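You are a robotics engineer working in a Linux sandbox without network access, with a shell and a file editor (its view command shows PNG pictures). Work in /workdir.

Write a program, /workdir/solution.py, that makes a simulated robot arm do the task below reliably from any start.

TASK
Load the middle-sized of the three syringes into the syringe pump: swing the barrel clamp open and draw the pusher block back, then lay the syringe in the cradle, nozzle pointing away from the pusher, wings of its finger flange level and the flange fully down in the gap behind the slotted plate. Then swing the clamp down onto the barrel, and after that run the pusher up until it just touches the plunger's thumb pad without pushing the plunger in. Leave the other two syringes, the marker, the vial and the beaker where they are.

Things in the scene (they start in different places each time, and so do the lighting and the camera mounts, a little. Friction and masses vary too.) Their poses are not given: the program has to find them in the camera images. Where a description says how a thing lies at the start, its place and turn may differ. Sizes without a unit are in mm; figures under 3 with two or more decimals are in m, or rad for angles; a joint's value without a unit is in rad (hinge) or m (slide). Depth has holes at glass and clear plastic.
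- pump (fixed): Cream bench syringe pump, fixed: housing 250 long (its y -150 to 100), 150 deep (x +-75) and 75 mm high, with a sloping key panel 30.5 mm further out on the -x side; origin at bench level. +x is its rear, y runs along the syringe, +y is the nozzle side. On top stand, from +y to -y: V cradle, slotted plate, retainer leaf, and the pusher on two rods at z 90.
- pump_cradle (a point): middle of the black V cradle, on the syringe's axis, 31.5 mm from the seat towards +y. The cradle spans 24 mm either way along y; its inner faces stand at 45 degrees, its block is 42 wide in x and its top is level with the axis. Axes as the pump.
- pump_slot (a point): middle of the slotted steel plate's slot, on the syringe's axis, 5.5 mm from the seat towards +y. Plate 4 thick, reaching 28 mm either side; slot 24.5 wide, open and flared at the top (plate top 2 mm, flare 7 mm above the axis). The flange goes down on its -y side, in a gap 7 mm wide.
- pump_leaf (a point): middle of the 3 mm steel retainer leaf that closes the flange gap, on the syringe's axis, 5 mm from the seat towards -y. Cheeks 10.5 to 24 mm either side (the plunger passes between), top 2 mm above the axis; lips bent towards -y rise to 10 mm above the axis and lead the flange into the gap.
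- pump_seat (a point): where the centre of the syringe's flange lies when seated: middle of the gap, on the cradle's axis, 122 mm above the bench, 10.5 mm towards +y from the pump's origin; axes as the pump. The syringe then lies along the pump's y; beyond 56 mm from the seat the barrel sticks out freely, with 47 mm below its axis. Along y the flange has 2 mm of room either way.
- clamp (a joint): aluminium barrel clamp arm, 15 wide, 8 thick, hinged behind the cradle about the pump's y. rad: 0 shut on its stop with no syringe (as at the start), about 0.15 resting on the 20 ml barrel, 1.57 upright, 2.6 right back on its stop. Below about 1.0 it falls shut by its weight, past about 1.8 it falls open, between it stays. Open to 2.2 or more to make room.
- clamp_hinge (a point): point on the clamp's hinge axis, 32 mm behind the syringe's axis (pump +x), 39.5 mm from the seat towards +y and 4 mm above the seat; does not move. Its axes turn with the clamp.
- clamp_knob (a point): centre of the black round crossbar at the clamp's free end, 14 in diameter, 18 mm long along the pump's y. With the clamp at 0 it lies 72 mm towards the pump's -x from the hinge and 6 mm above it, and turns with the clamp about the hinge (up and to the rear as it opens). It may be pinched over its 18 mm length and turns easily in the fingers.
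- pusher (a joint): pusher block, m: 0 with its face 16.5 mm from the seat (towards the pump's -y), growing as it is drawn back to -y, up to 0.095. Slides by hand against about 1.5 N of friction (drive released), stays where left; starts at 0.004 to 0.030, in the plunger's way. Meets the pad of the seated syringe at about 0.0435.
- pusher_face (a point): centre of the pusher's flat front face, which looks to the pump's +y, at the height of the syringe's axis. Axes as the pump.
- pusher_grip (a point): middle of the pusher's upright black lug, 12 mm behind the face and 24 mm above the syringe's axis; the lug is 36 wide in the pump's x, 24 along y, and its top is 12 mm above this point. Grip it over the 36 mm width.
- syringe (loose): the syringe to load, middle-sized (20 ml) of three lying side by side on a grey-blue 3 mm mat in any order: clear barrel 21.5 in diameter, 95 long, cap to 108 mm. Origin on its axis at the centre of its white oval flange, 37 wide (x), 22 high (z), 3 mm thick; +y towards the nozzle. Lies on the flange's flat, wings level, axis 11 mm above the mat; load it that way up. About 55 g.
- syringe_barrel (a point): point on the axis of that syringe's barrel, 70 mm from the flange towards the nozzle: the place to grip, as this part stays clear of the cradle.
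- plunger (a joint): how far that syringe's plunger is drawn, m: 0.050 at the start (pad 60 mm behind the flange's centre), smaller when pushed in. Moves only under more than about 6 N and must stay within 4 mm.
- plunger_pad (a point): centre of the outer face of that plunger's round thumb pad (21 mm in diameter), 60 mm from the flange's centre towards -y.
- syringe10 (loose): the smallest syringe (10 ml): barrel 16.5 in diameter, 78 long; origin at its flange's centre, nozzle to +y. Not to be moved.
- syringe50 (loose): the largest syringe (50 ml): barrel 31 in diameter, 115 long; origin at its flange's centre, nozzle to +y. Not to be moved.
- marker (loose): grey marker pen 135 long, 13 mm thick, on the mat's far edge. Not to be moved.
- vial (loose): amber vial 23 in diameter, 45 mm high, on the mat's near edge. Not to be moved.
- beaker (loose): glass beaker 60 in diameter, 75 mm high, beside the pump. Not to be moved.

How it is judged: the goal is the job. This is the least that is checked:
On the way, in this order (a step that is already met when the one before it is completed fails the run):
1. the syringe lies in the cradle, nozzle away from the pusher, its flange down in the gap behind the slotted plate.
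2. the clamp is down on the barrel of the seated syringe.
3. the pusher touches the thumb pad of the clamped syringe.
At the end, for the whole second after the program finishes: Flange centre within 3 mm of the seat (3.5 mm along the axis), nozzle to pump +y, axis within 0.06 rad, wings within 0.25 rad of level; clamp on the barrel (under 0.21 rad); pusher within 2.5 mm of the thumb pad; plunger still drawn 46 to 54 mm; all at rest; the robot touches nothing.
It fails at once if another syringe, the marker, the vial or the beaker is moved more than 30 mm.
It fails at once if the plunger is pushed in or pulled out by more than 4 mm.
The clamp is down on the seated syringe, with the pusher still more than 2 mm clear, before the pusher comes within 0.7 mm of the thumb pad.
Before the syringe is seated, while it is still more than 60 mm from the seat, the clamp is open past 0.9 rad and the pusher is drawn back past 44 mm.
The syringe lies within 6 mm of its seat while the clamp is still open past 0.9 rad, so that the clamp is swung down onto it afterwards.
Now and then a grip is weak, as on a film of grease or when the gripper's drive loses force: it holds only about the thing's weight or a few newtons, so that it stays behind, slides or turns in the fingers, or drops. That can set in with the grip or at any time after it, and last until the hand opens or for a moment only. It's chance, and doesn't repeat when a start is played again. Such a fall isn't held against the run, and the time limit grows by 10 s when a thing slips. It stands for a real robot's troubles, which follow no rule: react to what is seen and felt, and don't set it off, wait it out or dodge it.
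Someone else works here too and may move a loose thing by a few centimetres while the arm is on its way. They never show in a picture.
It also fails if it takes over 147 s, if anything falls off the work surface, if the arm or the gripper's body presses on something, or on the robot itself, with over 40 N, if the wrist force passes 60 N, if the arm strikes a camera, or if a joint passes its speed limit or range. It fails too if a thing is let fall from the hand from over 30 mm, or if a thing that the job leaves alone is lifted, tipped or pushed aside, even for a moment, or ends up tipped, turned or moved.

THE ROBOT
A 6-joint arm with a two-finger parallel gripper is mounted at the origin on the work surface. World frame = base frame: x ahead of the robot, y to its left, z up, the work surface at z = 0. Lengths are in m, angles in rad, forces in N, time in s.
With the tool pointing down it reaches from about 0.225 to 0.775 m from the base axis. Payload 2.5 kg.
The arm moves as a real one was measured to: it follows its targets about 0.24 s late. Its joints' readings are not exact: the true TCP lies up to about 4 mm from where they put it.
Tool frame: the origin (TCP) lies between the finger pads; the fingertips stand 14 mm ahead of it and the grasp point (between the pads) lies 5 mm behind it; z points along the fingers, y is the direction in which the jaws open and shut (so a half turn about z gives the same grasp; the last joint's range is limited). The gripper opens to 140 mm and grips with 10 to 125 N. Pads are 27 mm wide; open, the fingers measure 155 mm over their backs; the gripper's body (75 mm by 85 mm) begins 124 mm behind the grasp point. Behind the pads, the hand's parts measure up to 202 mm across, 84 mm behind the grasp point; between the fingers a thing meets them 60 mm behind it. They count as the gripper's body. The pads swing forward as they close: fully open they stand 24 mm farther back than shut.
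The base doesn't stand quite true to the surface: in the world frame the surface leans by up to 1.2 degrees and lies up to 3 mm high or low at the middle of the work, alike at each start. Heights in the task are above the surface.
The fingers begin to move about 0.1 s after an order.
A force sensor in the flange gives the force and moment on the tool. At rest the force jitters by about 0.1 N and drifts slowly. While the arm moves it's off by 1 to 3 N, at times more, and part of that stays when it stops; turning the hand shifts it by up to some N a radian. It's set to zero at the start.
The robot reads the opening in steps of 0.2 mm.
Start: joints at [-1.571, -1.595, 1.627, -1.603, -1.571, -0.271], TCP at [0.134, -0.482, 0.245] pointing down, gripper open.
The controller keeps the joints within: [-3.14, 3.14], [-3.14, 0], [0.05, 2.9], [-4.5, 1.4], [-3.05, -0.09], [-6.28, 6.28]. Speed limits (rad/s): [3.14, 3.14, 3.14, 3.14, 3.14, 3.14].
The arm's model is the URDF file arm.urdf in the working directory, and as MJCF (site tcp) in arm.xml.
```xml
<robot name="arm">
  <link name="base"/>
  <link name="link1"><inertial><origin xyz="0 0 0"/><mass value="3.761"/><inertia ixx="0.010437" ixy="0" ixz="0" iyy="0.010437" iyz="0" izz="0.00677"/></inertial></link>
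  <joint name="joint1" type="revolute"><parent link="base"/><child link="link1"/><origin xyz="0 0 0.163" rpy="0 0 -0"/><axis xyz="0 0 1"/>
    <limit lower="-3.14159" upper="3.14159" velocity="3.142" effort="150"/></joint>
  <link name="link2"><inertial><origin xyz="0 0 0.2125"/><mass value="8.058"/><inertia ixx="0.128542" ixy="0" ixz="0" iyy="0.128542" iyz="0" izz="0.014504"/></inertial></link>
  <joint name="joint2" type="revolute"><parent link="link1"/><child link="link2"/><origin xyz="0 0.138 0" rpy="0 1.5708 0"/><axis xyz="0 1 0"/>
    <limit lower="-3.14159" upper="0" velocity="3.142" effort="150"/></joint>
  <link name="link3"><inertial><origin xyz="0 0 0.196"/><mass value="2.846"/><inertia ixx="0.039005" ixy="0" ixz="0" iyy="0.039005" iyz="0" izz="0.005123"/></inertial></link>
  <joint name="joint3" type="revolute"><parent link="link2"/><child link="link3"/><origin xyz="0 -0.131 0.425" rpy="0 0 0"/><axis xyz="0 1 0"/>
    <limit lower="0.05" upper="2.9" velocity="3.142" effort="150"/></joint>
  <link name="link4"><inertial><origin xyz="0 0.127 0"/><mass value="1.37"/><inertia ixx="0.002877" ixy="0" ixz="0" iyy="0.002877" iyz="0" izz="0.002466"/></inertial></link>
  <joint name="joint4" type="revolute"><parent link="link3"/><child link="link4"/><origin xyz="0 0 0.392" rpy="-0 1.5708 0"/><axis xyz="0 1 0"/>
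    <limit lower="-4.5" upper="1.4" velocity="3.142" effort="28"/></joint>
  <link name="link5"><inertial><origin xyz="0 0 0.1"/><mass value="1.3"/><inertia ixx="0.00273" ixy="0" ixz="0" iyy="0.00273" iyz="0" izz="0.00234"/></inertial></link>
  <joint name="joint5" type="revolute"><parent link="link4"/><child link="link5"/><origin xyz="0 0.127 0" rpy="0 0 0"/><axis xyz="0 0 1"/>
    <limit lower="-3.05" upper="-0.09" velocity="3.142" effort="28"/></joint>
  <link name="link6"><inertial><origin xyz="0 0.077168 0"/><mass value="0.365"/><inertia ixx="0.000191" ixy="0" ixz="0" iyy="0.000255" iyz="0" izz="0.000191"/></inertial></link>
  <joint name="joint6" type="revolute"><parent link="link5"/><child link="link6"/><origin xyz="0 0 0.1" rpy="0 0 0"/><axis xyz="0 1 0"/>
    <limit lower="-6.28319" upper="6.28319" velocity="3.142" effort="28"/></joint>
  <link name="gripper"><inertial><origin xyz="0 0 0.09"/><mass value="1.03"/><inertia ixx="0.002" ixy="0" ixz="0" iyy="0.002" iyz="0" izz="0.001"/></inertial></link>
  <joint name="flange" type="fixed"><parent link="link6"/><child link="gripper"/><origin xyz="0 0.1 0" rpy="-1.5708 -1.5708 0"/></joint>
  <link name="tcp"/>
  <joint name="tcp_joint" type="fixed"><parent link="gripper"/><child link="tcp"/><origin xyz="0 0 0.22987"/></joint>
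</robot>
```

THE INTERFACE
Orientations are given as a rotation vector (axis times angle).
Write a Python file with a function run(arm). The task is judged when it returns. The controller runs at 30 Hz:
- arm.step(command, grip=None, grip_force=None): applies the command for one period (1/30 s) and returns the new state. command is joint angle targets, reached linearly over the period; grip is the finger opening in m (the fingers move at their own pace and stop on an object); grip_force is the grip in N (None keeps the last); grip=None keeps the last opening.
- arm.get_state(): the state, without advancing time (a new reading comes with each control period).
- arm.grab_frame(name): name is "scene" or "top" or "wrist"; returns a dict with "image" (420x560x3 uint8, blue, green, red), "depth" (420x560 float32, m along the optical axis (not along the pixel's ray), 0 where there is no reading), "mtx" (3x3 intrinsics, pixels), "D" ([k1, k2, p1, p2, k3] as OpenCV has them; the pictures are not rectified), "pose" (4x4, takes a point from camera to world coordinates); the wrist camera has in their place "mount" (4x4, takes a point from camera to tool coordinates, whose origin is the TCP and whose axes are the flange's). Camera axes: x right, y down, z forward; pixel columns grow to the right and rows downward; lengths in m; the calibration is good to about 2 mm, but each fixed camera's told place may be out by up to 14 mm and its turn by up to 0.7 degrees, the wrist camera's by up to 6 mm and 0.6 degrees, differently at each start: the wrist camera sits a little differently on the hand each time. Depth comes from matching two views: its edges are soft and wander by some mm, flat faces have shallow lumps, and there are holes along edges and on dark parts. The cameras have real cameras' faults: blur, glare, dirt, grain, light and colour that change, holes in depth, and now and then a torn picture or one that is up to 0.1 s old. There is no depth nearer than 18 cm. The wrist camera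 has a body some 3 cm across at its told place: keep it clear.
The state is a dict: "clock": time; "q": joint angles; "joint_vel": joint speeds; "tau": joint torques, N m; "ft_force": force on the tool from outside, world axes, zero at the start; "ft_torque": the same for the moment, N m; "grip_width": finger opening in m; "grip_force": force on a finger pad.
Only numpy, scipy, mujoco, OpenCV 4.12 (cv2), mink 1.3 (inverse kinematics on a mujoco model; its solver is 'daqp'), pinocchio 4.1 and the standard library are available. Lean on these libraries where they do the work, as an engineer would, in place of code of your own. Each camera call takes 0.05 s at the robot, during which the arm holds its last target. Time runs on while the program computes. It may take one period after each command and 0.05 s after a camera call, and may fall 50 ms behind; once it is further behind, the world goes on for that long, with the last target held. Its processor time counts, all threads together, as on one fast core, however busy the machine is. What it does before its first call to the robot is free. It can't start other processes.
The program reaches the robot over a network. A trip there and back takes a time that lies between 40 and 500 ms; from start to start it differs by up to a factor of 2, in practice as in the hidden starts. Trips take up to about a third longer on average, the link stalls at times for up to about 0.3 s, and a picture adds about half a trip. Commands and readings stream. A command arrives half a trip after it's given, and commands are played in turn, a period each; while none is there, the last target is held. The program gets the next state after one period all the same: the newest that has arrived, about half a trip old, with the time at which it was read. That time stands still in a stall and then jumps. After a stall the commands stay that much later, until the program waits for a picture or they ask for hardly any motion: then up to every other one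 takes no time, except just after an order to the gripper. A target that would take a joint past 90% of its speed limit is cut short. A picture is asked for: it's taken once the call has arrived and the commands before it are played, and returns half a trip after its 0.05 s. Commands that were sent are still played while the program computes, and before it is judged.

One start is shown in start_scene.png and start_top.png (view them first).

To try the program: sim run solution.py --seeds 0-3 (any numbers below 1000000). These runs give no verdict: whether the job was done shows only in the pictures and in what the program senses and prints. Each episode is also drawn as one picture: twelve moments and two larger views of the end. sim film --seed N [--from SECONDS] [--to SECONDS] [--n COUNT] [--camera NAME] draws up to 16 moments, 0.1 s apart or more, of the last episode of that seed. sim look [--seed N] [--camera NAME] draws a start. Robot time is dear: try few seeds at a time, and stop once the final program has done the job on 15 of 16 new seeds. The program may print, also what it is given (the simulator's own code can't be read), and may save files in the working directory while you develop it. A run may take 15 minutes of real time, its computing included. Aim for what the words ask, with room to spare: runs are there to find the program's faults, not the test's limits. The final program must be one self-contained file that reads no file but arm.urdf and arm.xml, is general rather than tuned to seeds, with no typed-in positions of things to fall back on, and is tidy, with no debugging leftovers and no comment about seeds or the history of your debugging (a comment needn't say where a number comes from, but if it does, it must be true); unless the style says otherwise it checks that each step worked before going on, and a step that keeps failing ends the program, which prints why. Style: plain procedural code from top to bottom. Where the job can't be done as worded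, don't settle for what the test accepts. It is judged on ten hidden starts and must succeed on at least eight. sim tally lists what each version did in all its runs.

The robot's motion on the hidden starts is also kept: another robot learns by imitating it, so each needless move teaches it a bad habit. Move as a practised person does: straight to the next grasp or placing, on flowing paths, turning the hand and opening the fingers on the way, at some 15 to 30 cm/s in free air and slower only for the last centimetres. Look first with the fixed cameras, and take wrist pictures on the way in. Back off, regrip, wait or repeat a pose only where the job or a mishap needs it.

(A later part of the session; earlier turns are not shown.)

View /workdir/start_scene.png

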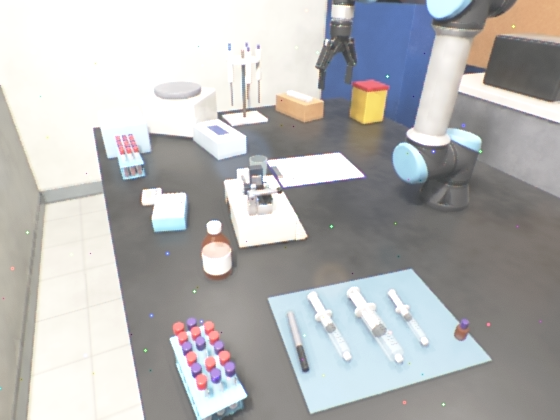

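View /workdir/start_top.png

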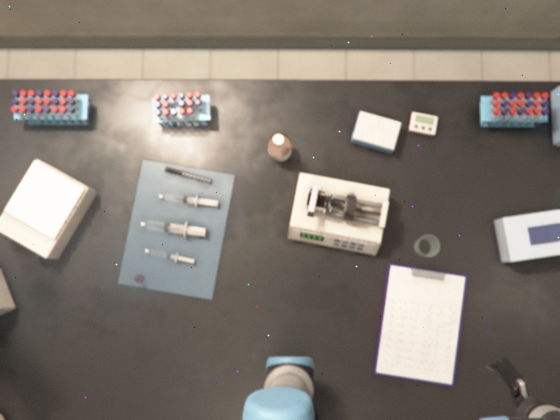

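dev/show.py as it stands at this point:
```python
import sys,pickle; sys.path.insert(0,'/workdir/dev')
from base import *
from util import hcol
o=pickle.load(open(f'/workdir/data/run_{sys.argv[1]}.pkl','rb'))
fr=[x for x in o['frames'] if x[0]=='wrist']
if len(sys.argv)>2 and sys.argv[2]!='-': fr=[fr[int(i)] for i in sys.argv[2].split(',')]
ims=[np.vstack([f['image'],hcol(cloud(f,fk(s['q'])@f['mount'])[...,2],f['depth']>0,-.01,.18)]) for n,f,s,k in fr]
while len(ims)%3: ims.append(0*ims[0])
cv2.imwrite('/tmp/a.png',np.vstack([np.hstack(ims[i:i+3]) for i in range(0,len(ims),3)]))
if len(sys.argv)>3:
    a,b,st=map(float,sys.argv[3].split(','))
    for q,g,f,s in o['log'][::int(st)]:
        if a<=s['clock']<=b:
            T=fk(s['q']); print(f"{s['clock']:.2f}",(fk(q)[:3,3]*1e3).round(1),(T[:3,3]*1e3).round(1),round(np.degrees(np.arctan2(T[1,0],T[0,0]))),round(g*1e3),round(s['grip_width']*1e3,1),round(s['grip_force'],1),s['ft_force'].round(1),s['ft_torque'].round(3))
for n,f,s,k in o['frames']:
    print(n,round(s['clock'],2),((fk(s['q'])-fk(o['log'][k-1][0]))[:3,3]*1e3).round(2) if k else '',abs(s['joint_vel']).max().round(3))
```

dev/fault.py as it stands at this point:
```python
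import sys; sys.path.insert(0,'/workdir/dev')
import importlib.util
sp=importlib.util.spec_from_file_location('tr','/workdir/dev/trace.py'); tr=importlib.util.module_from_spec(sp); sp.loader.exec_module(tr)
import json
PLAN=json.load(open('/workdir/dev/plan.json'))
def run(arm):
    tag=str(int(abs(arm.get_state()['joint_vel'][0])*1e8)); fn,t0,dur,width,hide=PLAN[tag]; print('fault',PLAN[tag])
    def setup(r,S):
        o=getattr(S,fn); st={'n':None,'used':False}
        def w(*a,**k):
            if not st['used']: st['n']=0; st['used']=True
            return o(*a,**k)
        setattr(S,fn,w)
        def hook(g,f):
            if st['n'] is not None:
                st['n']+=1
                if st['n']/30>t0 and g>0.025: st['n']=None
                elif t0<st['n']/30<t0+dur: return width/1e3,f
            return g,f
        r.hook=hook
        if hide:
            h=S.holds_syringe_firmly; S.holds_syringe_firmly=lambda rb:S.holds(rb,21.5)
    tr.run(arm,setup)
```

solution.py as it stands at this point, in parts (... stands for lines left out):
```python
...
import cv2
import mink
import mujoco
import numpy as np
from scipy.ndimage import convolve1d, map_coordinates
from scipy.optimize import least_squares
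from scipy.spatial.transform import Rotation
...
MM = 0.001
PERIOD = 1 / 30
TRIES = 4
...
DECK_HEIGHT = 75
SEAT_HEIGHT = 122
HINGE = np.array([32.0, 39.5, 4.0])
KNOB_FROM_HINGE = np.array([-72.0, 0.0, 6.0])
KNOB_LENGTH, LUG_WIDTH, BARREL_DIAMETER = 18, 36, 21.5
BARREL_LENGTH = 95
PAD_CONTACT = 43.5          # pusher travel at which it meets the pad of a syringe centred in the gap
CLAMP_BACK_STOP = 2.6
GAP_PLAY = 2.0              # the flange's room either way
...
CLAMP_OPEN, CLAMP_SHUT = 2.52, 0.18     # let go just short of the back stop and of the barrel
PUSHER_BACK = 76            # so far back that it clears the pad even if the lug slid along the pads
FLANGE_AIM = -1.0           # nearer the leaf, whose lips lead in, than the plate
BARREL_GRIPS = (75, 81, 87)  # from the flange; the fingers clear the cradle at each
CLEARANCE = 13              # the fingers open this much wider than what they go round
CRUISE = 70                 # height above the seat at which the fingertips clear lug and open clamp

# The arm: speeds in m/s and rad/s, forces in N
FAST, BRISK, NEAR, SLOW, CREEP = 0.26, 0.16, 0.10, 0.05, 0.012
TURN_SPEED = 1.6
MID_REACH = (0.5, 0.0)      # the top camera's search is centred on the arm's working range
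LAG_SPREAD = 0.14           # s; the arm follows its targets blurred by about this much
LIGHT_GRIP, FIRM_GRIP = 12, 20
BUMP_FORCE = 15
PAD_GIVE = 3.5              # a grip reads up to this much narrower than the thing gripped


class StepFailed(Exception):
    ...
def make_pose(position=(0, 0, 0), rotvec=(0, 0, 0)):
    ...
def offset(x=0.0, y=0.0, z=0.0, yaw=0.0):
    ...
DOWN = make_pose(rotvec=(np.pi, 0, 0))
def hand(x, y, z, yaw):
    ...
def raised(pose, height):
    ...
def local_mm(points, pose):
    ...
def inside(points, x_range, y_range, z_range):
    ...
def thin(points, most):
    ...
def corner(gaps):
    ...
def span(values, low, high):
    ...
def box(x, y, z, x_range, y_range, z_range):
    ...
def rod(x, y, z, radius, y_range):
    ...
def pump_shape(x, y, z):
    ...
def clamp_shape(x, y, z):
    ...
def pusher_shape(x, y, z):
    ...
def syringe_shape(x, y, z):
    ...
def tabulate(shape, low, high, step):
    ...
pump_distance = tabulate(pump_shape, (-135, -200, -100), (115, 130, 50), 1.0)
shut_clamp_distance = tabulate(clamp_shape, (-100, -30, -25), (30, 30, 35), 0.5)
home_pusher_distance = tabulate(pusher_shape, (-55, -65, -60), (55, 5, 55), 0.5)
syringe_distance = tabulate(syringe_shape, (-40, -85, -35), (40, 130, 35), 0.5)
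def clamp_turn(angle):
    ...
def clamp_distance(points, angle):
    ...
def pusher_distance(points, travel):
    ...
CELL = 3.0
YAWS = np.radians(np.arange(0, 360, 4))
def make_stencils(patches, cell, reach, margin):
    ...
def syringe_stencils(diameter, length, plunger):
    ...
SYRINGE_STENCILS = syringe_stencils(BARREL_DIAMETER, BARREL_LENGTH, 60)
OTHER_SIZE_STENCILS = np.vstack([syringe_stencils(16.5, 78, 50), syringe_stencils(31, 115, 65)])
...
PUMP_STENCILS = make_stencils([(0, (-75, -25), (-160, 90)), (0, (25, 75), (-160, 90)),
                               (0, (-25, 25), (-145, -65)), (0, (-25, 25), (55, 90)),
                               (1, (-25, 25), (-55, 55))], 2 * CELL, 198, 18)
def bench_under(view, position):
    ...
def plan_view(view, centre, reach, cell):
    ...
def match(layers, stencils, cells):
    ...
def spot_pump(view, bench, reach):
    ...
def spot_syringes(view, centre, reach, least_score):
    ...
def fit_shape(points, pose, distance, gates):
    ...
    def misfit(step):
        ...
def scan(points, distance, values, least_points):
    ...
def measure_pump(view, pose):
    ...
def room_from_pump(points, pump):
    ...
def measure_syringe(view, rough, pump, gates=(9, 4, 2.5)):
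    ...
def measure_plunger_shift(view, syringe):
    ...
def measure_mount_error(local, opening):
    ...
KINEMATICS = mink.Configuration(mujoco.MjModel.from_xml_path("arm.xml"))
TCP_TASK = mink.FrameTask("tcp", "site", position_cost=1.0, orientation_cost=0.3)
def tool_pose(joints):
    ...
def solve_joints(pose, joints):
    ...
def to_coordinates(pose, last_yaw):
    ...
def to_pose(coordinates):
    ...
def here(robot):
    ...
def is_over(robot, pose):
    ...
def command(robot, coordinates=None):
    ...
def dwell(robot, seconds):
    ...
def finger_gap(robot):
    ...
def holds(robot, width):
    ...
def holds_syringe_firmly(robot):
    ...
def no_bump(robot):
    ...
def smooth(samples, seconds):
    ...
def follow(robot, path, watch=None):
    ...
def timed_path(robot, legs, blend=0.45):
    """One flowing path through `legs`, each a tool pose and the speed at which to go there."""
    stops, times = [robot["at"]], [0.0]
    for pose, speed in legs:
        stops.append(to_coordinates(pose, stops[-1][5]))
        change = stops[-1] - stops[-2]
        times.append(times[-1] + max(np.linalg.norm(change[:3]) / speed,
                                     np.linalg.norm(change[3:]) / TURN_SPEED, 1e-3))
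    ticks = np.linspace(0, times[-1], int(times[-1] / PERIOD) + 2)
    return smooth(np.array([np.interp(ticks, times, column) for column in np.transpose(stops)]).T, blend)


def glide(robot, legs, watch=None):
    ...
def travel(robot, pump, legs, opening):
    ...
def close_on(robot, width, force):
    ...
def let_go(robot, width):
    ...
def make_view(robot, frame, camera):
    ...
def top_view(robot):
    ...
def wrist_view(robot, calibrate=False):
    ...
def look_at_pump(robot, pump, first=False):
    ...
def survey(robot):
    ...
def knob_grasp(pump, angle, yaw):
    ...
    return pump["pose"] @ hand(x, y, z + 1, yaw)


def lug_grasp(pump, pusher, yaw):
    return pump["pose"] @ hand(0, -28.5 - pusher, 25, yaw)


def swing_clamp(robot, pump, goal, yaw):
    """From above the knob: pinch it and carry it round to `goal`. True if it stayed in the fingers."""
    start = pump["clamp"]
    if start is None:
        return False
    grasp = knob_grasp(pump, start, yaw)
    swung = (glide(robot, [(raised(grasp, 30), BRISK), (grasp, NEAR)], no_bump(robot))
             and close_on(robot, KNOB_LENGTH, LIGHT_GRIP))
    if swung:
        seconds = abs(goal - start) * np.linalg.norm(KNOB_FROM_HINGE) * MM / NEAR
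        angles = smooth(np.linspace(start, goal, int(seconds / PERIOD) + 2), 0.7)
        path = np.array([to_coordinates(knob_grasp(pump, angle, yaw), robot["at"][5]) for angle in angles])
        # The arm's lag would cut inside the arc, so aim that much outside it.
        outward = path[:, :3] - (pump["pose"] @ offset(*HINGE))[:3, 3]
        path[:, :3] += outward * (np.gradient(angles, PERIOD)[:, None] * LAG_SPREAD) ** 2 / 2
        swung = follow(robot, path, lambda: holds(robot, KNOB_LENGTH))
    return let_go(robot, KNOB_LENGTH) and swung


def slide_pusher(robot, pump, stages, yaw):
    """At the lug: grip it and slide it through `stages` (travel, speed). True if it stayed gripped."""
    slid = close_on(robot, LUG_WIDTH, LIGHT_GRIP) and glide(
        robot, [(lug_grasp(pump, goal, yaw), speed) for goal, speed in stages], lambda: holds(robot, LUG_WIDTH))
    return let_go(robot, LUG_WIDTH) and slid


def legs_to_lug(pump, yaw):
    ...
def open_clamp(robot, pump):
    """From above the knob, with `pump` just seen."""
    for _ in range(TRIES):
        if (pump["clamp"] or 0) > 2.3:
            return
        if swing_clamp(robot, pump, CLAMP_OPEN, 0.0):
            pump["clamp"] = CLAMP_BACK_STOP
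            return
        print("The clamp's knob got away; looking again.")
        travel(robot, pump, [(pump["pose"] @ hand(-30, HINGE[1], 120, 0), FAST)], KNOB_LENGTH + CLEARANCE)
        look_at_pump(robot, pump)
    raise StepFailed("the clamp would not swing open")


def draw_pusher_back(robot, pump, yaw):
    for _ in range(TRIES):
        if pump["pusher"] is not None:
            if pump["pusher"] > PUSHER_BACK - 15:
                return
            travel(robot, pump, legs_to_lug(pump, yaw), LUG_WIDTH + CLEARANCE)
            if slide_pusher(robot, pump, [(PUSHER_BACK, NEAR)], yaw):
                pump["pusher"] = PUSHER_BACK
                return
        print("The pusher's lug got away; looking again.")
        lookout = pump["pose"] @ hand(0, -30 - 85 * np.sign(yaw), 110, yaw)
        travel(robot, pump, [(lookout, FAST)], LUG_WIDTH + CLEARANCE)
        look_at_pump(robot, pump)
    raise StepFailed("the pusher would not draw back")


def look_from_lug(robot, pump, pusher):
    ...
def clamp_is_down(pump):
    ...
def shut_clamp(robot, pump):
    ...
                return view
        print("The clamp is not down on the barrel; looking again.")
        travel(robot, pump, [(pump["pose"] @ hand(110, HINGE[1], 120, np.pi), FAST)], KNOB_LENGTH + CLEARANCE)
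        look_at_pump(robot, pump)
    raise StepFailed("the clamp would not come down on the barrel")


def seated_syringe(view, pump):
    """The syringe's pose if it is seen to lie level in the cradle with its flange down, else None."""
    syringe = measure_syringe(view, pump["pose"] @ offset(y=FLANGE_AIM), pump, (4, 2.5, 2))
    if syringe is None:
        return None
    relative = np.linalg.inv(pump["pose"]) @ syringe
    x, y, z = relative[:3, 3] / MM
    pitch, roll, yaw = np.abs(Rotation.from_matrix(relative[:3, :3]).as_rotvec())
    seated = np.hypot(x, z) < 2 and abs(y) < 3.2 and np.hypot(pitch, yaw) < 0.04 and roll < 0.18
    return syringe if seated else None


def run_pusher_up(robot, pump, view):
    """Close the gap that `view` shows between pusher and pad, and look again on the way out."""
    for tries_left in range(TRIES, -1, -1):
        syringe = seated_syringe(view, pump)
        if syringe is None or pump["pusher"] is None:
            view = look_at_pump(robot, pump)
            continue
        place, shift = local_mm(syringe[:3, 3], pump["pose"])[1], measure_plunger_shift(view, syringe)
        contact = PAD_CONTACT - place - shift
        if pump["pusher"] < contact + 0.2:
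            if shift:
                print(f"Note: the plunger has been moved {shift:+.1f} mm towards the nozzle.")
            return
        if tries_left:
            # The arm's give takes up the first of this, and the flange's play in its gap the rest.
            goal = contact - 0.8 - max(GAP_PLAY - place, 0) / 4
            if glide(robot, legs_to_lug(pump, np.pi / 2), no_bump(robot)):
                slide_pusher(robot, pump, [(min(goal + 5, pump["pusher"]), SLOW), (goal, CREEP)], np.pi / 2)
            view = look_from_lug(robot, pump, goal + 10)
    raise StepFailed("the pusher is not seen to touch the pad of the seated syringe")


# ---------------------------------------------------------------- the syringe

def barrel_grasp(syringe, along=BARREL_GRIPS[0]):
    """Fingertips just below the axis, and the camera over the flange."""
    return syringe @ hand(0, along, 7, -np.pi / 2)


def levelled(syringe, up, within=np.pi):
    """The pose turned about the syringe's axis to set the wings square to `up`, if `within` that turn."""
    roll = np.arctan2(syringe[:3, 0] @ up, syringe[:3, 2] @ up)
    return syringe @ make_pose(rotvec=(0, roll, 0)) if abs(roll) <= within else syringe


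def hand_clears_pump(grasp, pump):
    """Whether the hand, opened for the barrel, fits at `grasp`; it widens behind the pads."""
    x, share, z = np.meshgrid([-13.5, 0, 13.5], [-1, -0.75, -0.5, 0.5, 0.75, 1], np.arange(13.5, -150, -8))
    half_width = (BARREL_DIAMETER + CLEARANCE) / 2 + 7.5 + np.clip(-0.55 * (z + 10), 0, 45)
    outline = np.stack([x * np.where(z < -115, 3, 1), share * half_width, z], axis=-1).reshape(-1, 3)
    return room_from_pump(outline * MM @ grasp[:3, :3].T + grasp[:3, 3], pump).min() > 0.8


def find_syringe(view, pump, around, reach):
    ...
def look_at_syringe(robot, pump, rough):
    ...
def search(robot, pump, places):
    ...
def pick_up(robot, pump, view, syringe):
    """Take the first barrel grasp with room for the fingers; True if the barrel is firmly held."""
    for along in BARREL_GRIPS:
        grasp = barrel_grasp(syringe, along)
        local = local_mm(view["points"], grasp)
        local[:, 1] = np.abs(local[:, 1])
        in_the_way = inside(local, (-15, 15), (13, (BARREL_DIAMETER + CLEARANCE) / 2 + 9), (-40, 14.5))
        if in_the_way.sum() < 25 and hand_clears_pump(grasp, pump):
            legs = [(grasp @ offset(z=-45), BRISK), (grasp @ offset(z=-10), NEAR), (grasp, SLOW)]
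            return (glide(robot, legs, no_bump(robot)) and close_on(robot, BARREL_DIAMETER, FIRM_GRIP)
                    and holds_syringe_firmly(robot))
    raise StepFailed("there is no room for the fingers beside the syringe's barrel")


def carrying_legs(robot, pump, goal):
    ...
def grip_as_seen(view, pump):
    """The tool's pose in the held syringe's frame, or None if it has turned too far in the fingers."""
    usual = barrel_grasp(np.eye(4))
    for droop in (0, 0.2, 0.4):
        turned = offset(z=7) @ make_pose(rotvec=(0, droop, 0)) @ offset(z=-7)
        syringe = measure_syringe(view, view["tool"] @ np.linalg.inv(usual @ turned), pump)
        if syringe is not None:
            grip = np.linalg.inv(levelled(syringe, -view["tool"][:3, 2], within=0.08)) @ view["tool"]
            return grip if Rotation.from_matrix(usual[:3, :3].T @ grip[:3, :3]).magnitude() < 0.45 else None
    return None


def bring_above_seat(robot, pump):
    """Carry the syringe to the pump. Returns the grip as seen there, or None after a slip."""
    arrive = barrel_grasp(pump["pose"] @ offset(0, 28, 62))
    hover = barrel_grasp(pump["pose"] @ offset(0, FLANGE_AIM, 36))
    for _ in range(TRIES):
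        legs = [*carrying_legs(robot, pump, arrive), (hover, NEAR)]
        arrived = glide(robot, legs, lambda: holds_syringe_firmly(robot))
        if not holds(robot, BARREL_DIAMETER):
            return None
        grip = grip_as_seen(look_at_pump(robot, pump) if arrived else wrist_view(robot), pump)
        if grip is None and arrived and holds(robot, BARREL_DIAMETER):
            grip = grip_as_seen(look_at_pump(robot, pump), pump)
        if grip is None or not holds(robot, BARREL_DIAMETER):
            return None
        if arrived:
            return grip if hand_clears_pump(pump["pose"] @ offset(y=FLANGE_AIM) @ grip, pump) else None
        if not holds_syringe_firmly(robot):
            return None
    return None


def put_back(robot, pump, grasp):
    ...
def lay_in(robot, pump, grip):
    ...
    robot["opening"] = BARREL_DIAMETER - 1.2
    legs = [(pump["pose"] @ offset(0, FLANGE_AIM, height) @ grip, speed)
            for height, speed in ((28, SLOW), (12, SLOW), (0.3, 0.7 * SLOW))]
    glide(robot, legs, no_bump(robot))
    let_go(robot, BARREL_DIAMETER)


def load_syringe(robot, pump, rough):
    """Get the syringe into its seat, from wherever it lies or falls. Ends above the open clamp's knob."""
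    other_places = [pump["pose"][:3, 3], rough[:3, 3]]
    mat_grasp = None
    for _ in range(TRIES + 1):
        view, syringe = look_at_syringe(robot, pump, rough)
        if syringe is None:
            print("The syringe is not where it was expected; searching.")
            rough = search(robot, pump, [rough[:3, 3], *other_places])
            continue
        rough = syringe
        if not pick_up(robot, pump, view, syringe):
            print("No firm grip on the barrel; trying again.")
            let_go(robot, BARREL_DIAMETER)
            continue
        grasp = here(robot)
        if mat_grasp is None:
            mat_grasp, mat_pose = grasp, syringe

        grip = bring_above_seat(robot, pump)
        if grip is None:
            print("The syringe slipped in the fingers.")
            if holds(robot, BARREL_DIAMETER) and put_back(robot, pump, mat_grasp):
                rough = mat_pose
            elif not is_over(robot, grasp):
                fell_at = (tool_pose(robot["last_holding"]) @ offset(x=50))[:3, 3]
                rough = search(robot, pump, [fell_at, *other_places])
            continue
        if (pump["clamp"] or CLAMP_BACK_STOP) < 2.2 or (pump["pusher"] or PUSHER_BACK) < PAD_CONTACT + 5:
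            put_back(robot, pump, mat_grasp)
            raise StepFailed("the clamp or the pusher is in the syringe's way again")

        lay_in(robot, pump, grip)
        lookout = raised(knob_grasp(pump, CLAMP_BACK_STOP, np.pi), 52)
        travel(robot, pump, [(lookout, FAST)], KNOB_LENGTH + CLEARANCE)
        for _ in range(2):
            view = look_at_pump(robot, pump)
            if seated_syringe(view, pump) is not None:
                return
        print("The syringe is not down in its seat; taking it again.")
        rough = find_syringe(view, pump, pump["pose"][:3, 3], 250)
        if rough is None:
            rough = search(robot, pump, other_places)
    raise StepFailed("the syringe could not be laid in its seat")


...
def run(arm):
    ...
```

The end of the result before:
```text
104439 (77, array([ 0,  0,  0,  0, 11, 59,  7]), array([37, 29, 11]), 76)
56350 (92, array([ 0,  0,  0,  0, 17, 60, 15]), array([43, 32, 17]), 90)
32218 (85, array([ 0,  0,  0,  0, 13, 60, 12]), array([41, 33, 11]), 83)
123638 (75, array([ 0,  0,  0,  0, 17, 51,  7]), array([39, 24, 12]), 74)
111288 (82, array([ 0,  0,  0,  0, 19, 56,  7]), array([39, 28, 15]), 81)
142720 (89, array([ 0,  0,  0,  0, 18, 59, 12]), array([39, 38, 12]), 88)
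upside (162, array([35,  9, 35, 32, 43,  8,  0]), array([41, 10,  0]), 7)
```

```bash
cd /workdir; python3 - <<'E'
s=open('solution.py').read()
def rep(a,b):
    global s
    assert s.count(a)==1,(s.count(a),a); s=s.replace(a,b)
def between(a,b,new):
    global s
    i=s.index(a); j=s.index(b); s=s[:i]+new+s[j:]
rep("TURN_SPEED = 1.6\n","TURN_SPEED, TILT_SPEED = 1.6, 0.7\n")
rep('''        times.append(times[-1] + max(np.linalg.norm(change[:3]) / speed,
                                     np.linalg.norm(change[3:]) / TURN_SPEED, 1e-3))''','''        times.append(times[-1] + max(np.linalg.norm(change[:3]) / speed, np.linalg.norm(change[3:5]) / TILT_SPEED,
                                     abs(change[5]) / TURN_SPEED, 1e-3))''')
between('def seated_syringe','def run_pusher_up','''def seated_syringe(view, pump):
    """The syringe's pose if it is seen to lie in the cradle with its flange in the gap, else None."""
    syringe = measure_syringe(view, pump["pose"] @ offset(y=FLANGE_AIM), pump, (4, 2.5, 2))
    if syringe is None:
        return None
    x, y, z = local_mm(syringe[:3, 3], pump["pose"])
    skew = np.linalg.norm(np.cross(syringe[:3, 1], pump["pose"][:3, 1]))
    return syringe if np.hypot(x, z) < 2 and abs(y) < 3.2 and skew < 0.04 else None


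''')
between('def levelled','def hand_clears_pump','''def rolled(syringe, angle):
    return syringe @ make_pose(rotvec=(0, angle, 0))


def roll_of(syringe, up):
    return np.arctan2(-syringe[:3, 0] @ up, syringe[:3, 2] @ up)


def levelled(syringe, up):
    """The pose turned about the syringe's axis to set the wings square to `up`."""
    return rolled(syringe, -roll_of(syringe, up))


def roll_by_scale(view, syringe, up):
    """The syringe's roll, telling upright from upside down by the scale, whose lines are 6 mm apart."""
    roll = (roll_of(syringe, up) + np.pi / 2) % np.pi - np.pi / 2
    local = local_mm(view["points"], levelled(syringe, up))
    local = local[inside(local, (-13, 13), (15, 81), (0, 13))]
    x, y, z = local[span(np.hypot(local[:, 0], local[:, 2]), 9, 12.5) < 0].T
    scale_shows = abs(np.exp(2j * np.pi * y / 6).sum()) > 20
    if scale_shows and np.cos(np.arctan2(x.mean(), z.mean()) - roll) > 0:
        return roll
    return roll - np.copysign(np.pi, roll)


''')
rep('''            grip = np.linalg.inv(levelled(syringe, -view["tool"][:3, 2], within=0.08)) @ view["tool"]
            return grip if Rotation.from_matrix(usual[:3, :3].T @ grip[:3, :3]).magnitude() < 0.45 else None''','''            grip = np.linalg.inv(levelled(syringe, -view["tool"][:3, 2])) @ view["tool"]
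            return grip if abs(grip[1, 2]) < 0.45 else None''')
rep('''    for along in BARREL_GRIPS:
        grasp = barrel_grasp(syringe, along)
''','''    for grasp in (raised(barrel_grasp(syringe, along), higher) for higher in (0, 2.5) for along in BARREL_GRIPS):
''')
rep("@ offset(x=50))[:3, 3]","@ offset(x=-10))[:3, 3]")
rep('''(tool_pose(robot["last_holding"]) @ offset(x=-10))[:3, 3]''','''tool_pose(robot["last_holding"])[:3, 3]''')
rep('''def load_syringe''','''def roll_upright(robot, pump, syringe, roll):
    """Turn the seated syringe back by `roll`, in as many grips as it takes, leaning to the pump's front."""
    def grasp(tilt, lift=0.0):
        return barrel_grasp(rolled(levelled(syringe, pump["pose"][:3, 2]) @ offset(z=lift), tilt))

    grips = int(np.ceil(abs(roll) / 1.3))
    turn = -roll / grips
    tilts = min(0.25 - abs(turn) / 2, 0) + np.linspace(-turn / 2, turn / 2, 7)
    travel(robot, pump, [(grasp(0, CRUISE), FAST), (grasp(tilts[0]) @ offset(z=-55), BRISK)],
           BARREL_DIAMETER + CLEARANCE)
    for _ in range(grips):
        glide(robot, [(grasp(tilts[0]), SLOW)])
        if close_on(robot, BARREL_DIAMETER, FIRM_GRIP):
            glide(robot, [*((grasp(tilt, 1.5), SLOW) for tilt in tilts[1:-1]), (grasp(tilts[-1]), SLOW)])
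        let_go(robot, BARREL_DIAMETER)
    glide(robot, [(here(robot) @ offset(z=-55), NEAR)])


def check_seating(robot, pump, may_have_tumbled):
    """Look from above the open clamp's knob, and set the syringe upright. Returns the picture and if seated."""
    up = pump["pose"][:3, 2]
    for _ in range(TRIES):
        lookout = raised(knob_grasp(pump, CLAMP_BACK_STOP, np.pi), 52)
        travel(robot, pump, [(lookout, FAST)], KNOB_LENGTH + CLEARANCE)
        for _ in range(2):
            view = look_at_pump(robot, pump)
            syringe = seated_syringe(view, pump)
            if syringe is not None:
                break
        else:
            return view, False
        roll = roll_by_scale(view, syringe, up) if may_have_tumbled else roll_of(syringe, up)
        if abs(roll) < 0.18:
            return view, True
        print(f"The syringe lies rolled by {roll:.2f} rad; turning it.")
        roll_upright(robot, pump, syringe, roll)
    raise StepFailed("the syringe could not be turned upright")


def load_syringe''')
between('''        lookout = raised(knob_grasp(pump, CLAMP_BACK_STOP, np.pi), 52)
        travel(robot, pump, [(lookout, FAST)], KNOB_LENGTH + CLEARANCE)
        for _ in range(2):
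            view = look_at_pump(robot, pump)
            if seated''','''        print("The syringe is not down in its seat''','''        view, seated = check_seating(robot, pump, may_have_tumbled=attempt > 0)
        if seated:
            return
''')
rep('''    for _ in range(TRIES + 1):
        view, syringe = look_at''','''    for attempt in range(TRIES + 1):
        view, syringe = look_at''')
open('solution.py','w').write(s)

f=open('dev/fault.py').read()
f=f.replace("    def setup(r,S):\n","""    def setup(r,S):
        if fn=='flip':
            o=S.check_seating; done=[]
            def cs(rb,pump,may_have_tumbled):
                if not done:
                    done.append(1); S.roll_upright(rb,pump,pump['pose']@S.offset(y=-1),t0)
                return o(rb,pump,True)
            S.check_seating=cs; return
""").replace("if st['n']/30>t0 and g>0.025","if st['n']/30>t0 and g>0.025 and dur>5")
open('dev/fault.py','w').write(f)
E
cat > dev/plan.json <<'E'
{"56350":["flip",3.1,0,0,0],"156607":["bring_above_seat",2.1,0.3,30,0],"104439":["swing_clamp",3.1,0.5,30,0],"85293":["slide_pusher",1.3,0.6,45,0]}
E
sim run dev/fault.py --seeds 0,2,4,6
```

```text
seed 0: ran (61.18 s, 1.64 s of it while the program computed)
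  peaks (forces smoothed over 0.04 s; joint_speed as a share of its limit): {'wrist_N': 11.4, 'joint_speed': 0.56}
  printed:
    fault ['slide_pusher', 1.3, 0.6, 45, 0]
    tag 85293
    [14.4] The pusher's lug got away; looking again.
    [24.1]   moved (array([10.,  4., -1.]), array([ 0., -1.,  2.]))
    [27.9] The syringe slipped in the fingers.
    [33.7]   moved (array([ 0., -1., -2.]), array([-0.,  0.,  0.]))
    [39.9]   syr/pump [ 1.03 -2.48 32.61] [ 0.027  0.02  -0.01 ] clamp 2.598 pusher 76.11 gap 30.13
    [41.6]   grip [-0.9 76.7  9.2] [-0.033  0.     0.007]
    [44.7]   syr/pump [0.33 1.   0.38] [-0.003  0.022  0.003] clamp 2.597 pusher 75.53 gap 33.04
    [52.5]   syr/pump [0.18 1.04 0.39] [-0.002  0.028  0.005] clamp 0.147 pusher 75.82 gap 33.35
    [59.7]   syr/pump [0.43 1.33 0.33] [ 0.001  0.051 -0.005] clamp 0.146 pusher 42.08 gap -0.09
    [59.7] Done: the syringe is seated and clamped, and the pusher touches its pad.
    pics 11
seed 2: ran (53.78 s, 1.01 s of it while the program computed)
  peaks (forces smoothed over 0.04 s; joint_speed as a share of its limit): {'wrist_N': 20.66, 'joint_speed': 0.54}
  printed:
    fault ['swing_clamp', 3.1, 0.5, 30, 0]
    tag 104439
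    [9.4] The clamp's knob got away; looking again.
    [25.9]   moved (array([-4.,  2., -0.]), array([ 0., -0., -3.]))
    [32.9]   syr/pump [-0.89 -2.14 35.5 ] [-0.002 -0.003 -0.   ] clamp 2.599 pusher 75.58 gap 29.94
    [34.7]   grip [ 0.8 75.4  7.2] [-0.003 -0.    -0.001]
    [38.1]   syr/pump [ 0.62 -1.58  0.38] [-0.006 -0.007  0.006] clamp 2.597 pusher 75.7 gap 30.62
    [46.0]   syr/pump [ 0.03 -1.14  0.3 ] [-0.     0.025  0.013] clamp 0.143 pusher 75.21 gap 30.57
    [52.2]   syr/pump [ 0.19 -1.18  0.13] [-0.006  0.038  0.002] clamp 0.144 pusher 44.2 gap -0.48
    [52.2] Done: the syringe is seated and clamped, and the pusher touches its pad.
    pics 8
seed 4: ran (96.92 s, 1.48 s of it while the program computed)
  peaks (forces smoothed over 0.04 s; joint_speed as a share of its limit): {'wrist_N': 15.3, 'joint_speed': 0.6}
  printed:
    fault ['flip', 3.1, 0, 0, 0]
    tag 56350
    [19.9]   moved (array([ 3., 12., -2.]), array([ 0., -0.,  3.]))
    [23.5] The syringe slipped in the fingers.
    [29.1]   moved (array([-1.,  0.,  0.]), array([ 0., -0., -0.]))
    [36.0]   syr/pump [-0.52 -2.42 32.08] [0.026 0.001 0.003] clamp 2.599 pusher 76.71 gap 30.79
    [37.8]   grip [ 0.3 76.   8.6] [-0.028 -0.    -0.006]
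    [59.5]   syr/pump [ 0.26 -0.23  0.46] [-0.004  0.473  0.003] clamp 2.597 pusher 76.05 gap 32.32
    [59.5] The syringe lies rolled by -2.67 rad; turning it.
    [81.0]   syr/pump [-0.02 -1.26  0.33] [-0.001 -0.118 -0.004] clamp 2.596 pusher 76.18 gap 31.42
    [89.1]   syr/pump [ 0.09 -1.48  0.53] [-0.003 -0.136 -0.005] clamp 0.148 pusher 76.61 gap 31.63
    [95.3]   syr/pump [ 0.2  -0.6   0.59] [-0.002 -0.16   0.005] clamp 0.149 pusher 43.66 gap -0.44
    [95.3] Done: the syringe is seated and clamped, and the pusher touches its pad.
    pics 10
seed 6: ran (78.05 s, 1.27 s of it while the program computed)
  peaks (forces smoothed over 0.04 s; joint_speed as a share of its limit): {'wrist_N': 16.5, 'joint_speed': 0.49}
  printed:
    fault ['bring_above_seat', 2.1, 0.3, 30, 0]
    tag 156607
    [19.2]   moved (array([-5., -4.,  4.]), array([ 0.,  0., -3.]))
    [24.2] The syringe slipped in the fingers.
    [29.8]   moved (array([ 1., -1.,  1.]), array([ 0.,  0., -1.]))
    [35.3]   syr/pump [ 0.3  -1.82 34.44] [-0.004 -0.002 -0.004] clamp 2.599 pusher 76.8 gap 31.48
    [37.1]   grip [-0.4 75.4  7.7] [ 0.004 -0.     0.005]
    [40.3]   syr/pump [ 0.2  -0.3   0.32] [-0.005  0.037 -0.004] clamp 2.597 pusher 76.02 gap 32.22
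    [40.3] The syringe lies rolled by -3.11 rad; turning it.
    [62.6]   syr/pump [ 0.43 -0.92  0.32] [-0.003  0.085  0.003] clamp 2.596 pusher 75.79 gap 31.37
    [70.5]   syr/pump [-0.07 -0.91  0.52] [-0.001  0.095  0.008] clamp 0.148 pusher 76.48 gap 32.07
    [76.5]   syr/pump [-0.28  0.13  0.38] [-0.004  0.089  0.009] clamp 0.147 pusher 42.97 gap -0.4
    [76.5] Done: the syringe is seated and clamped, and the pusher touches its pad.
    pics 10
seed 0 drawn, picture: /workdir/pics/film_43_0.png
seed 2 drawn, picture: /workdir/pics/film_43_2.png
seed 4 drawn, picture: /workdir/pics/film_43_4.png
seed 6 drawn, picture: /workdir/pics/film_43_6.png
4 run
```

```bash
cd /workdir; python3 dev/show.py 85293 - 26,28,2 | awk '{$2=$3=$4=""; print}' | head -26;  python3 dev/show.py 56350 - 21.8,23.6,2 | awk '{$2=$3=$4=""; print}' | head -26; python3 dev/show.py 56350 - 31,35,5 | awk '{$2=$3=$4=""; print}' | head -22; sim film --seed 4 --from 31.8 --to 35.2 --n 12 --camera wrist
```

```text
26.05    ] [597. 177.6 24.3] 96 0 34.4 0.0 [ -6.2 -21.6 1. ] [-0.761 0.185 0.233]
26.12    ] [597. 177.7 24.2] 96 0 30.5 0.0 [ -6.2 -21.8 0.9] [-0.764 0.176 0.238]
26.16    ] [597. 177.7 24.1] 96 0 20.6 8.6 [ -6.6 -22.3 3.7] [-0.785 0.342 0.154]
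26.23    ] [597.1 177.7 24.2] 96 0 19.9 22.6 [ -6.5 -21.6 2.7] [-0.766 0.272 0.249]
26.29    [597.1 177.7 24.2] 96 0 19.9 22.6 [ -6.6 -21.7 2.2] [-0.767 0.301 0.244]
26.39    [597.1 177.7 24.2] 96 0 19.9 22.6 [ -6.7 -21.5 3. ] [-0.769 0.321 0.246]
26.44    [597.1 177.7 24.2] 96 0 19.9 22.6 [ -6.6 -21.7 2.8] [-0.767 0.336 0.248]
26.52    [597.1 177.7 24.2] 96 0 19.9 22.6 [ -6.9 -21.5 3. ] [-0.766 0.34 0.244]
26.58    [597.1 177.7 24.2] 96 0 19.9 22.6 [ -7.2 -21.6 2.7] [-0.761 0.344 0.245]
26.65    [597.1 177.7 24.2] 96 0 19.9 22.6 [ -6.7 -22. 2.8] [-0.756 0.341 0.246]
26.73    ] [597.1 177.7 24.2] 96 0 19.9 22.6 [ -6.6 -21.7 2.9] [-0.757 0.334 0.25 ]
26.76    [597.1 177.7 24.2] 96 0 19.9 22.6 [ -6.6 -22. 2.2] [-0.749 0.286 0.246]
26.86    [597. 177.7 24.5] 96 0 19.9 22.4 [ -6.9 -22. -0.4] [-0.803 0.174 0.233]
26.91    [596.9 177.6 25.1] 96 0 19.9 22.4 [ -6.5 -21.3 -1.2] [-0.797 0.171 0.232]
26.92    ] [596.9 177.6 25.2] 96 0 19.9 22.4 [ -6.4 -21.7 -1.3] [-0.806 0.175 0.231]
26.92    [596.9 177.6 25.2] 96 0 19.9 22.4 [ -6.4 -21.7 -1.3] [-0.806 0.175 0.231]
26.92    [596.9 177.6 25.2] 96 0 19.9 22.4 [ -6.4 -21.7 -1.3] [-0.806 0.175 0.231]
27.17    [597. 177.4 42.2] 97 0 19.9 22.4 [ -6.8 -21.3 -1.6] [-0.739 0.162 0.218]
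27.23    [597.2 176.9 50.3] 97 0 19.9 22.4 [ -5.6 -21.5 -1.6] [-0.791 0.13 0.236]
27.32    [597.4 176.3 58. ] 97 0 19.9 22.4 [ -5.6 -21.1 -1.4] [-0.8 0.15 0.231]
27.38    [597.3 175.9 61.9] 98 0 19.9 22.4 [ -5.5 -21.3 -2.1] [-0.772 0.136 0.233]
27.43    [597.1 175.2 65.9] 98 0 19.9 22.4 [ -6.3 -21.4 -1.9] [-0.749 0.152 0.229]
27.46    [597.1 174.4 69.4] 99 0 19.9 22.4 [ -6.7 -21.1 -1.8] [-0.734 0.176 0.227]
27.58    [597.5 168.4 88. ] 103 0 19.9 22.2 [ -4.7 -20.5 -1.7] [-0.707 0.099 0.224]
27.65    [597.9 163.4 100.5] 107 0 19.9 20.7 [ -5.1 -22.1 -0.5] [-0.698 0.115 0.221]
27.72    [598.3 157.6 114.2] 111 0 12.6 0.0 [ -3.7 -21.4 -1.7] [-0.853 0.041 0.222]
21.82    [387.4 320.3 27.2] 69 0 34.4 0.0 [10.8 3.3 0.4] [ 0.059 -0.364 0.129]
21.93    [387.4 320.3 26.4] 69 0 34.4 0.0 [10.2 3.3 0.8] [ 0.053 -0.349 0.123]
22.00    [387.4 320.3 26.1] 69 0 34.4 0.0 [11.1 3.4 0.6] [ 0.064 -0.368 0.131]
22.07    [387.4 320.3 26. ] 69 0 30.5 0.0 [11.3 3.4 0.6] [ 0.066 -0.368 0.129]
22.13    [387.5 320.3 26. ] 69 0 19.9 22.4 [10.4 3.1 3.3] [-0.055 -0.255 0.137]
22.20    [387.5 320.3 26. ] 69 0 19.9 22.4 [10.4 2.6 3.5] [-0.084 -0.174 0.14 ]
22.27    [387.5 320.3 26. ] 69 0 19.9 22.5 [10.5 2.7 3.6] [-0.102 -0.15 0.136]
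22.33    [387.5 320.4 26. ] 69 0 19.9 22.4 [10.9 3.2 2.2] [ 0.042 -0.345 0.122]
22.39    [387.5 320.4 25.9] 69 0 20.5 12.5 [11.3 3.5 1.2] [ 0.1 -0.424 0.124]
22.46    ] [387.5 320.3 25.9] 69 0 20.8 9.5 [11. 3.7 1.2] [ 0.103 -0.445 0.125]
22.52    [387.5 320.3 25.9] 69 0 20.8 9.3 [11.1 3.7 1.1] [ 0.103 -0.451 0.124]
22.59    [387.5 320.3 25.9] 69 0 20.8 9.3 [11.2 3.4 1.1] [ 0.101 -0.454 0.115]
22.66    [387.5 320.3 25.8] 69 0 20.8 9.2 [11.1 3.5 1.2] [ 0.104 -0.442 0.122]
22.73    [387.5 320.3 25.9] 69 0 20.8 9.2 [11.3 3.6 1.3] [ 0.105 -0.452 0.116]
22.79    [387.5 320.3 25.9] 69 0 20.8 9.2 [11.2 3.8 0.6] [ 0.097 -0.415 0.12 ]
22.86    [387.4 320.3 26.1] 69 0 20.8 9.2 [10.7 3.1 -0.5] [ 0.073 -0.374 0.118]
22.93    [387.3 320.3 26.9] 69 0 20.8 9.1 [11.3 2.7 -0.8] [ 0.082 -0.389 0.127]
23.00    [387.3 320.3 28.8] 69 0 20.8 9.1 [10.7 3.7 -1.1] [ 0.069 -0.37 0.122]
23.07    [387.3 320.2 32.1] 69 0 20.8 9.0 [11. 3.1 -1.8] [ 0.069 -0.379 0.13 ]
23.13    [387.4 320.2 37.2] 69 0 20.8 8.9 [ 9.8 3.3 -1.4] [ 0.072 -0.331 0.103]
23.21    [387.7 319.9 45.2] 69 0 20.8 8.7 [10.7 4.7 -0.8] [ 0.097 -0.349 0.118]
23.27    [388.5 318.9 53.9] 69 0 20.8 8.5 [11.4 4.6 -0.9] [ 0.14 -0.332 0.121]
23.32    [389.4 317.7 59.9] 70 0 20.8 8.3 [11.5 3.9 -1.8] [ 0.154 -0.331 0.122]
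23.38    [391.7 314.5 70.3] 72 0 20.8 6.9 [ 9.9 3.6 -1.6] [ 0.164 -0.298 0.111]
23.44    [394.6 310.4 80. ] 74 0 11.7 0.0 [10.7 4.6 -1.6] [ 0.154 -0.312 0.119]
23.51    [398.9 304.1 91.7] 78 0 0.2 0.0 [10.8 4.4 -0.7] [ 0.159 -0.346 0.134]
31.10    [401.8 301.2 25.3] 78 0 34.4 0.0 [10.7 4. -0.3] [ 0.097 -0.352 0.12 ]
31.26    [401.9 301.3 25.3] 78 0 19.9 22.5 [10. 3.4 2. ] [ 0.01 -0.236 0.128]
31.38    [401.9 301.3 25.3] 78 0 19.9 22.4 [10.1 4.3 0.9] [ 0.148 -0.374 0.115]
31.62    [401.9 301.3 25.2] 78 0 20.6 12.2 [10.9 3.9 0.8] [ 0.138 -0.4 0.12 ]
31.78    [401.8 301.3 25.2] 78 0 20.6 12.2 [10.4 4.1 0.6] [ 0.139 -0.394 0.119]
31.93    [401.8 301.3 25.3] 78 0 20.6 12.1 [10.3 3.9 0.3] [ 0.106 -0.384 0.12 ]
32.10    [401.7 301.2 26.5] 78 0 20.6 12.0 [ 9.9 3.5 -1.2] [ 0.087 -0.327 0.108]
32.23    [401.6 301.2 31.4] 78 0 20.6 11.9 [10.6 3.6 -1.8] [ 0.103 -0.349 0.12 ]
32.46    [403.1 299.5 55.4] 79 0 19.7 23.7 [10.3 5.1 -2.8] [ 0.148 -0.319 0.119]
32.61    [408.4 291.9 79.2] 83 0 19.7 23.7 [ 8.4 4.2 -0.2] [ 0.161 -0.312 0.12 ]
32.79    [421.3 272.8 112.7] 94 0 19.7 23.8 [9.9 7.7 0.9] [ 0.147 -0.333 0.123]
32.89    [429.8 260. 131.8] 101 0 19.7 23.8 [ 9.3 6.1 -1.7] [ 0.146 -0.334 0.124]
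33.12    [451. 227.2 170.5] 119 0 19.7 23.8 [ 9.1 9.1 -0.8] [ 0.214 -0.309 0.117]
33.27    [465.5 204.2 183. ] 132 0 19.7 23.8 [7.9 6.5 1. ] [ 0.218 -0.268 0.107]
33.38    [475.6 188.2 186.6] 141 0 19.7 23.8 [ 6.9 8.4 -0.4] [ 0.24 -0.261 0.107]
33.62    [500.8 149. 189.2] 163 0 19.7 23.8 [ 3.2 9.9 -0.1] [ 0.235 -0.206 0.081]
33.77    [517.4 123.1 189.5] 177 0 19.7 23.8 [ 5.9 11. 0.7] [ 0.265 -0.194 0.054]
33.84    [524.4 112.2 189.6] -177 0 19.7 23.8 [ 5.1 11.1 -1.2] [ 0.259 -0.161 0.054]
34.09    [550.8 71.3 189.7] -154 0 19.7 23.8 [ 1.2 7.9 -2.7] [ 0.206 -0.096 0.023]
34.28    [570.2 41. 189.6] -137 0 19.7 23.8 [-0.3 4.3 -0.6] [ 0.023 -0.151 0.017]
34.46    [581.5 23.1 189.6] -127 0 19.7 23.8 [-0.2 5.7 -2.7] [ 0.208 -0.007 -0.015]
34.58    [591. 8.3 189.5] -119 0 19.7 23.8 [1.3 4.4 1.6] [ 0.143 -0.05 -0.013]
picture: /workdir/pics/part_4_4.png
```

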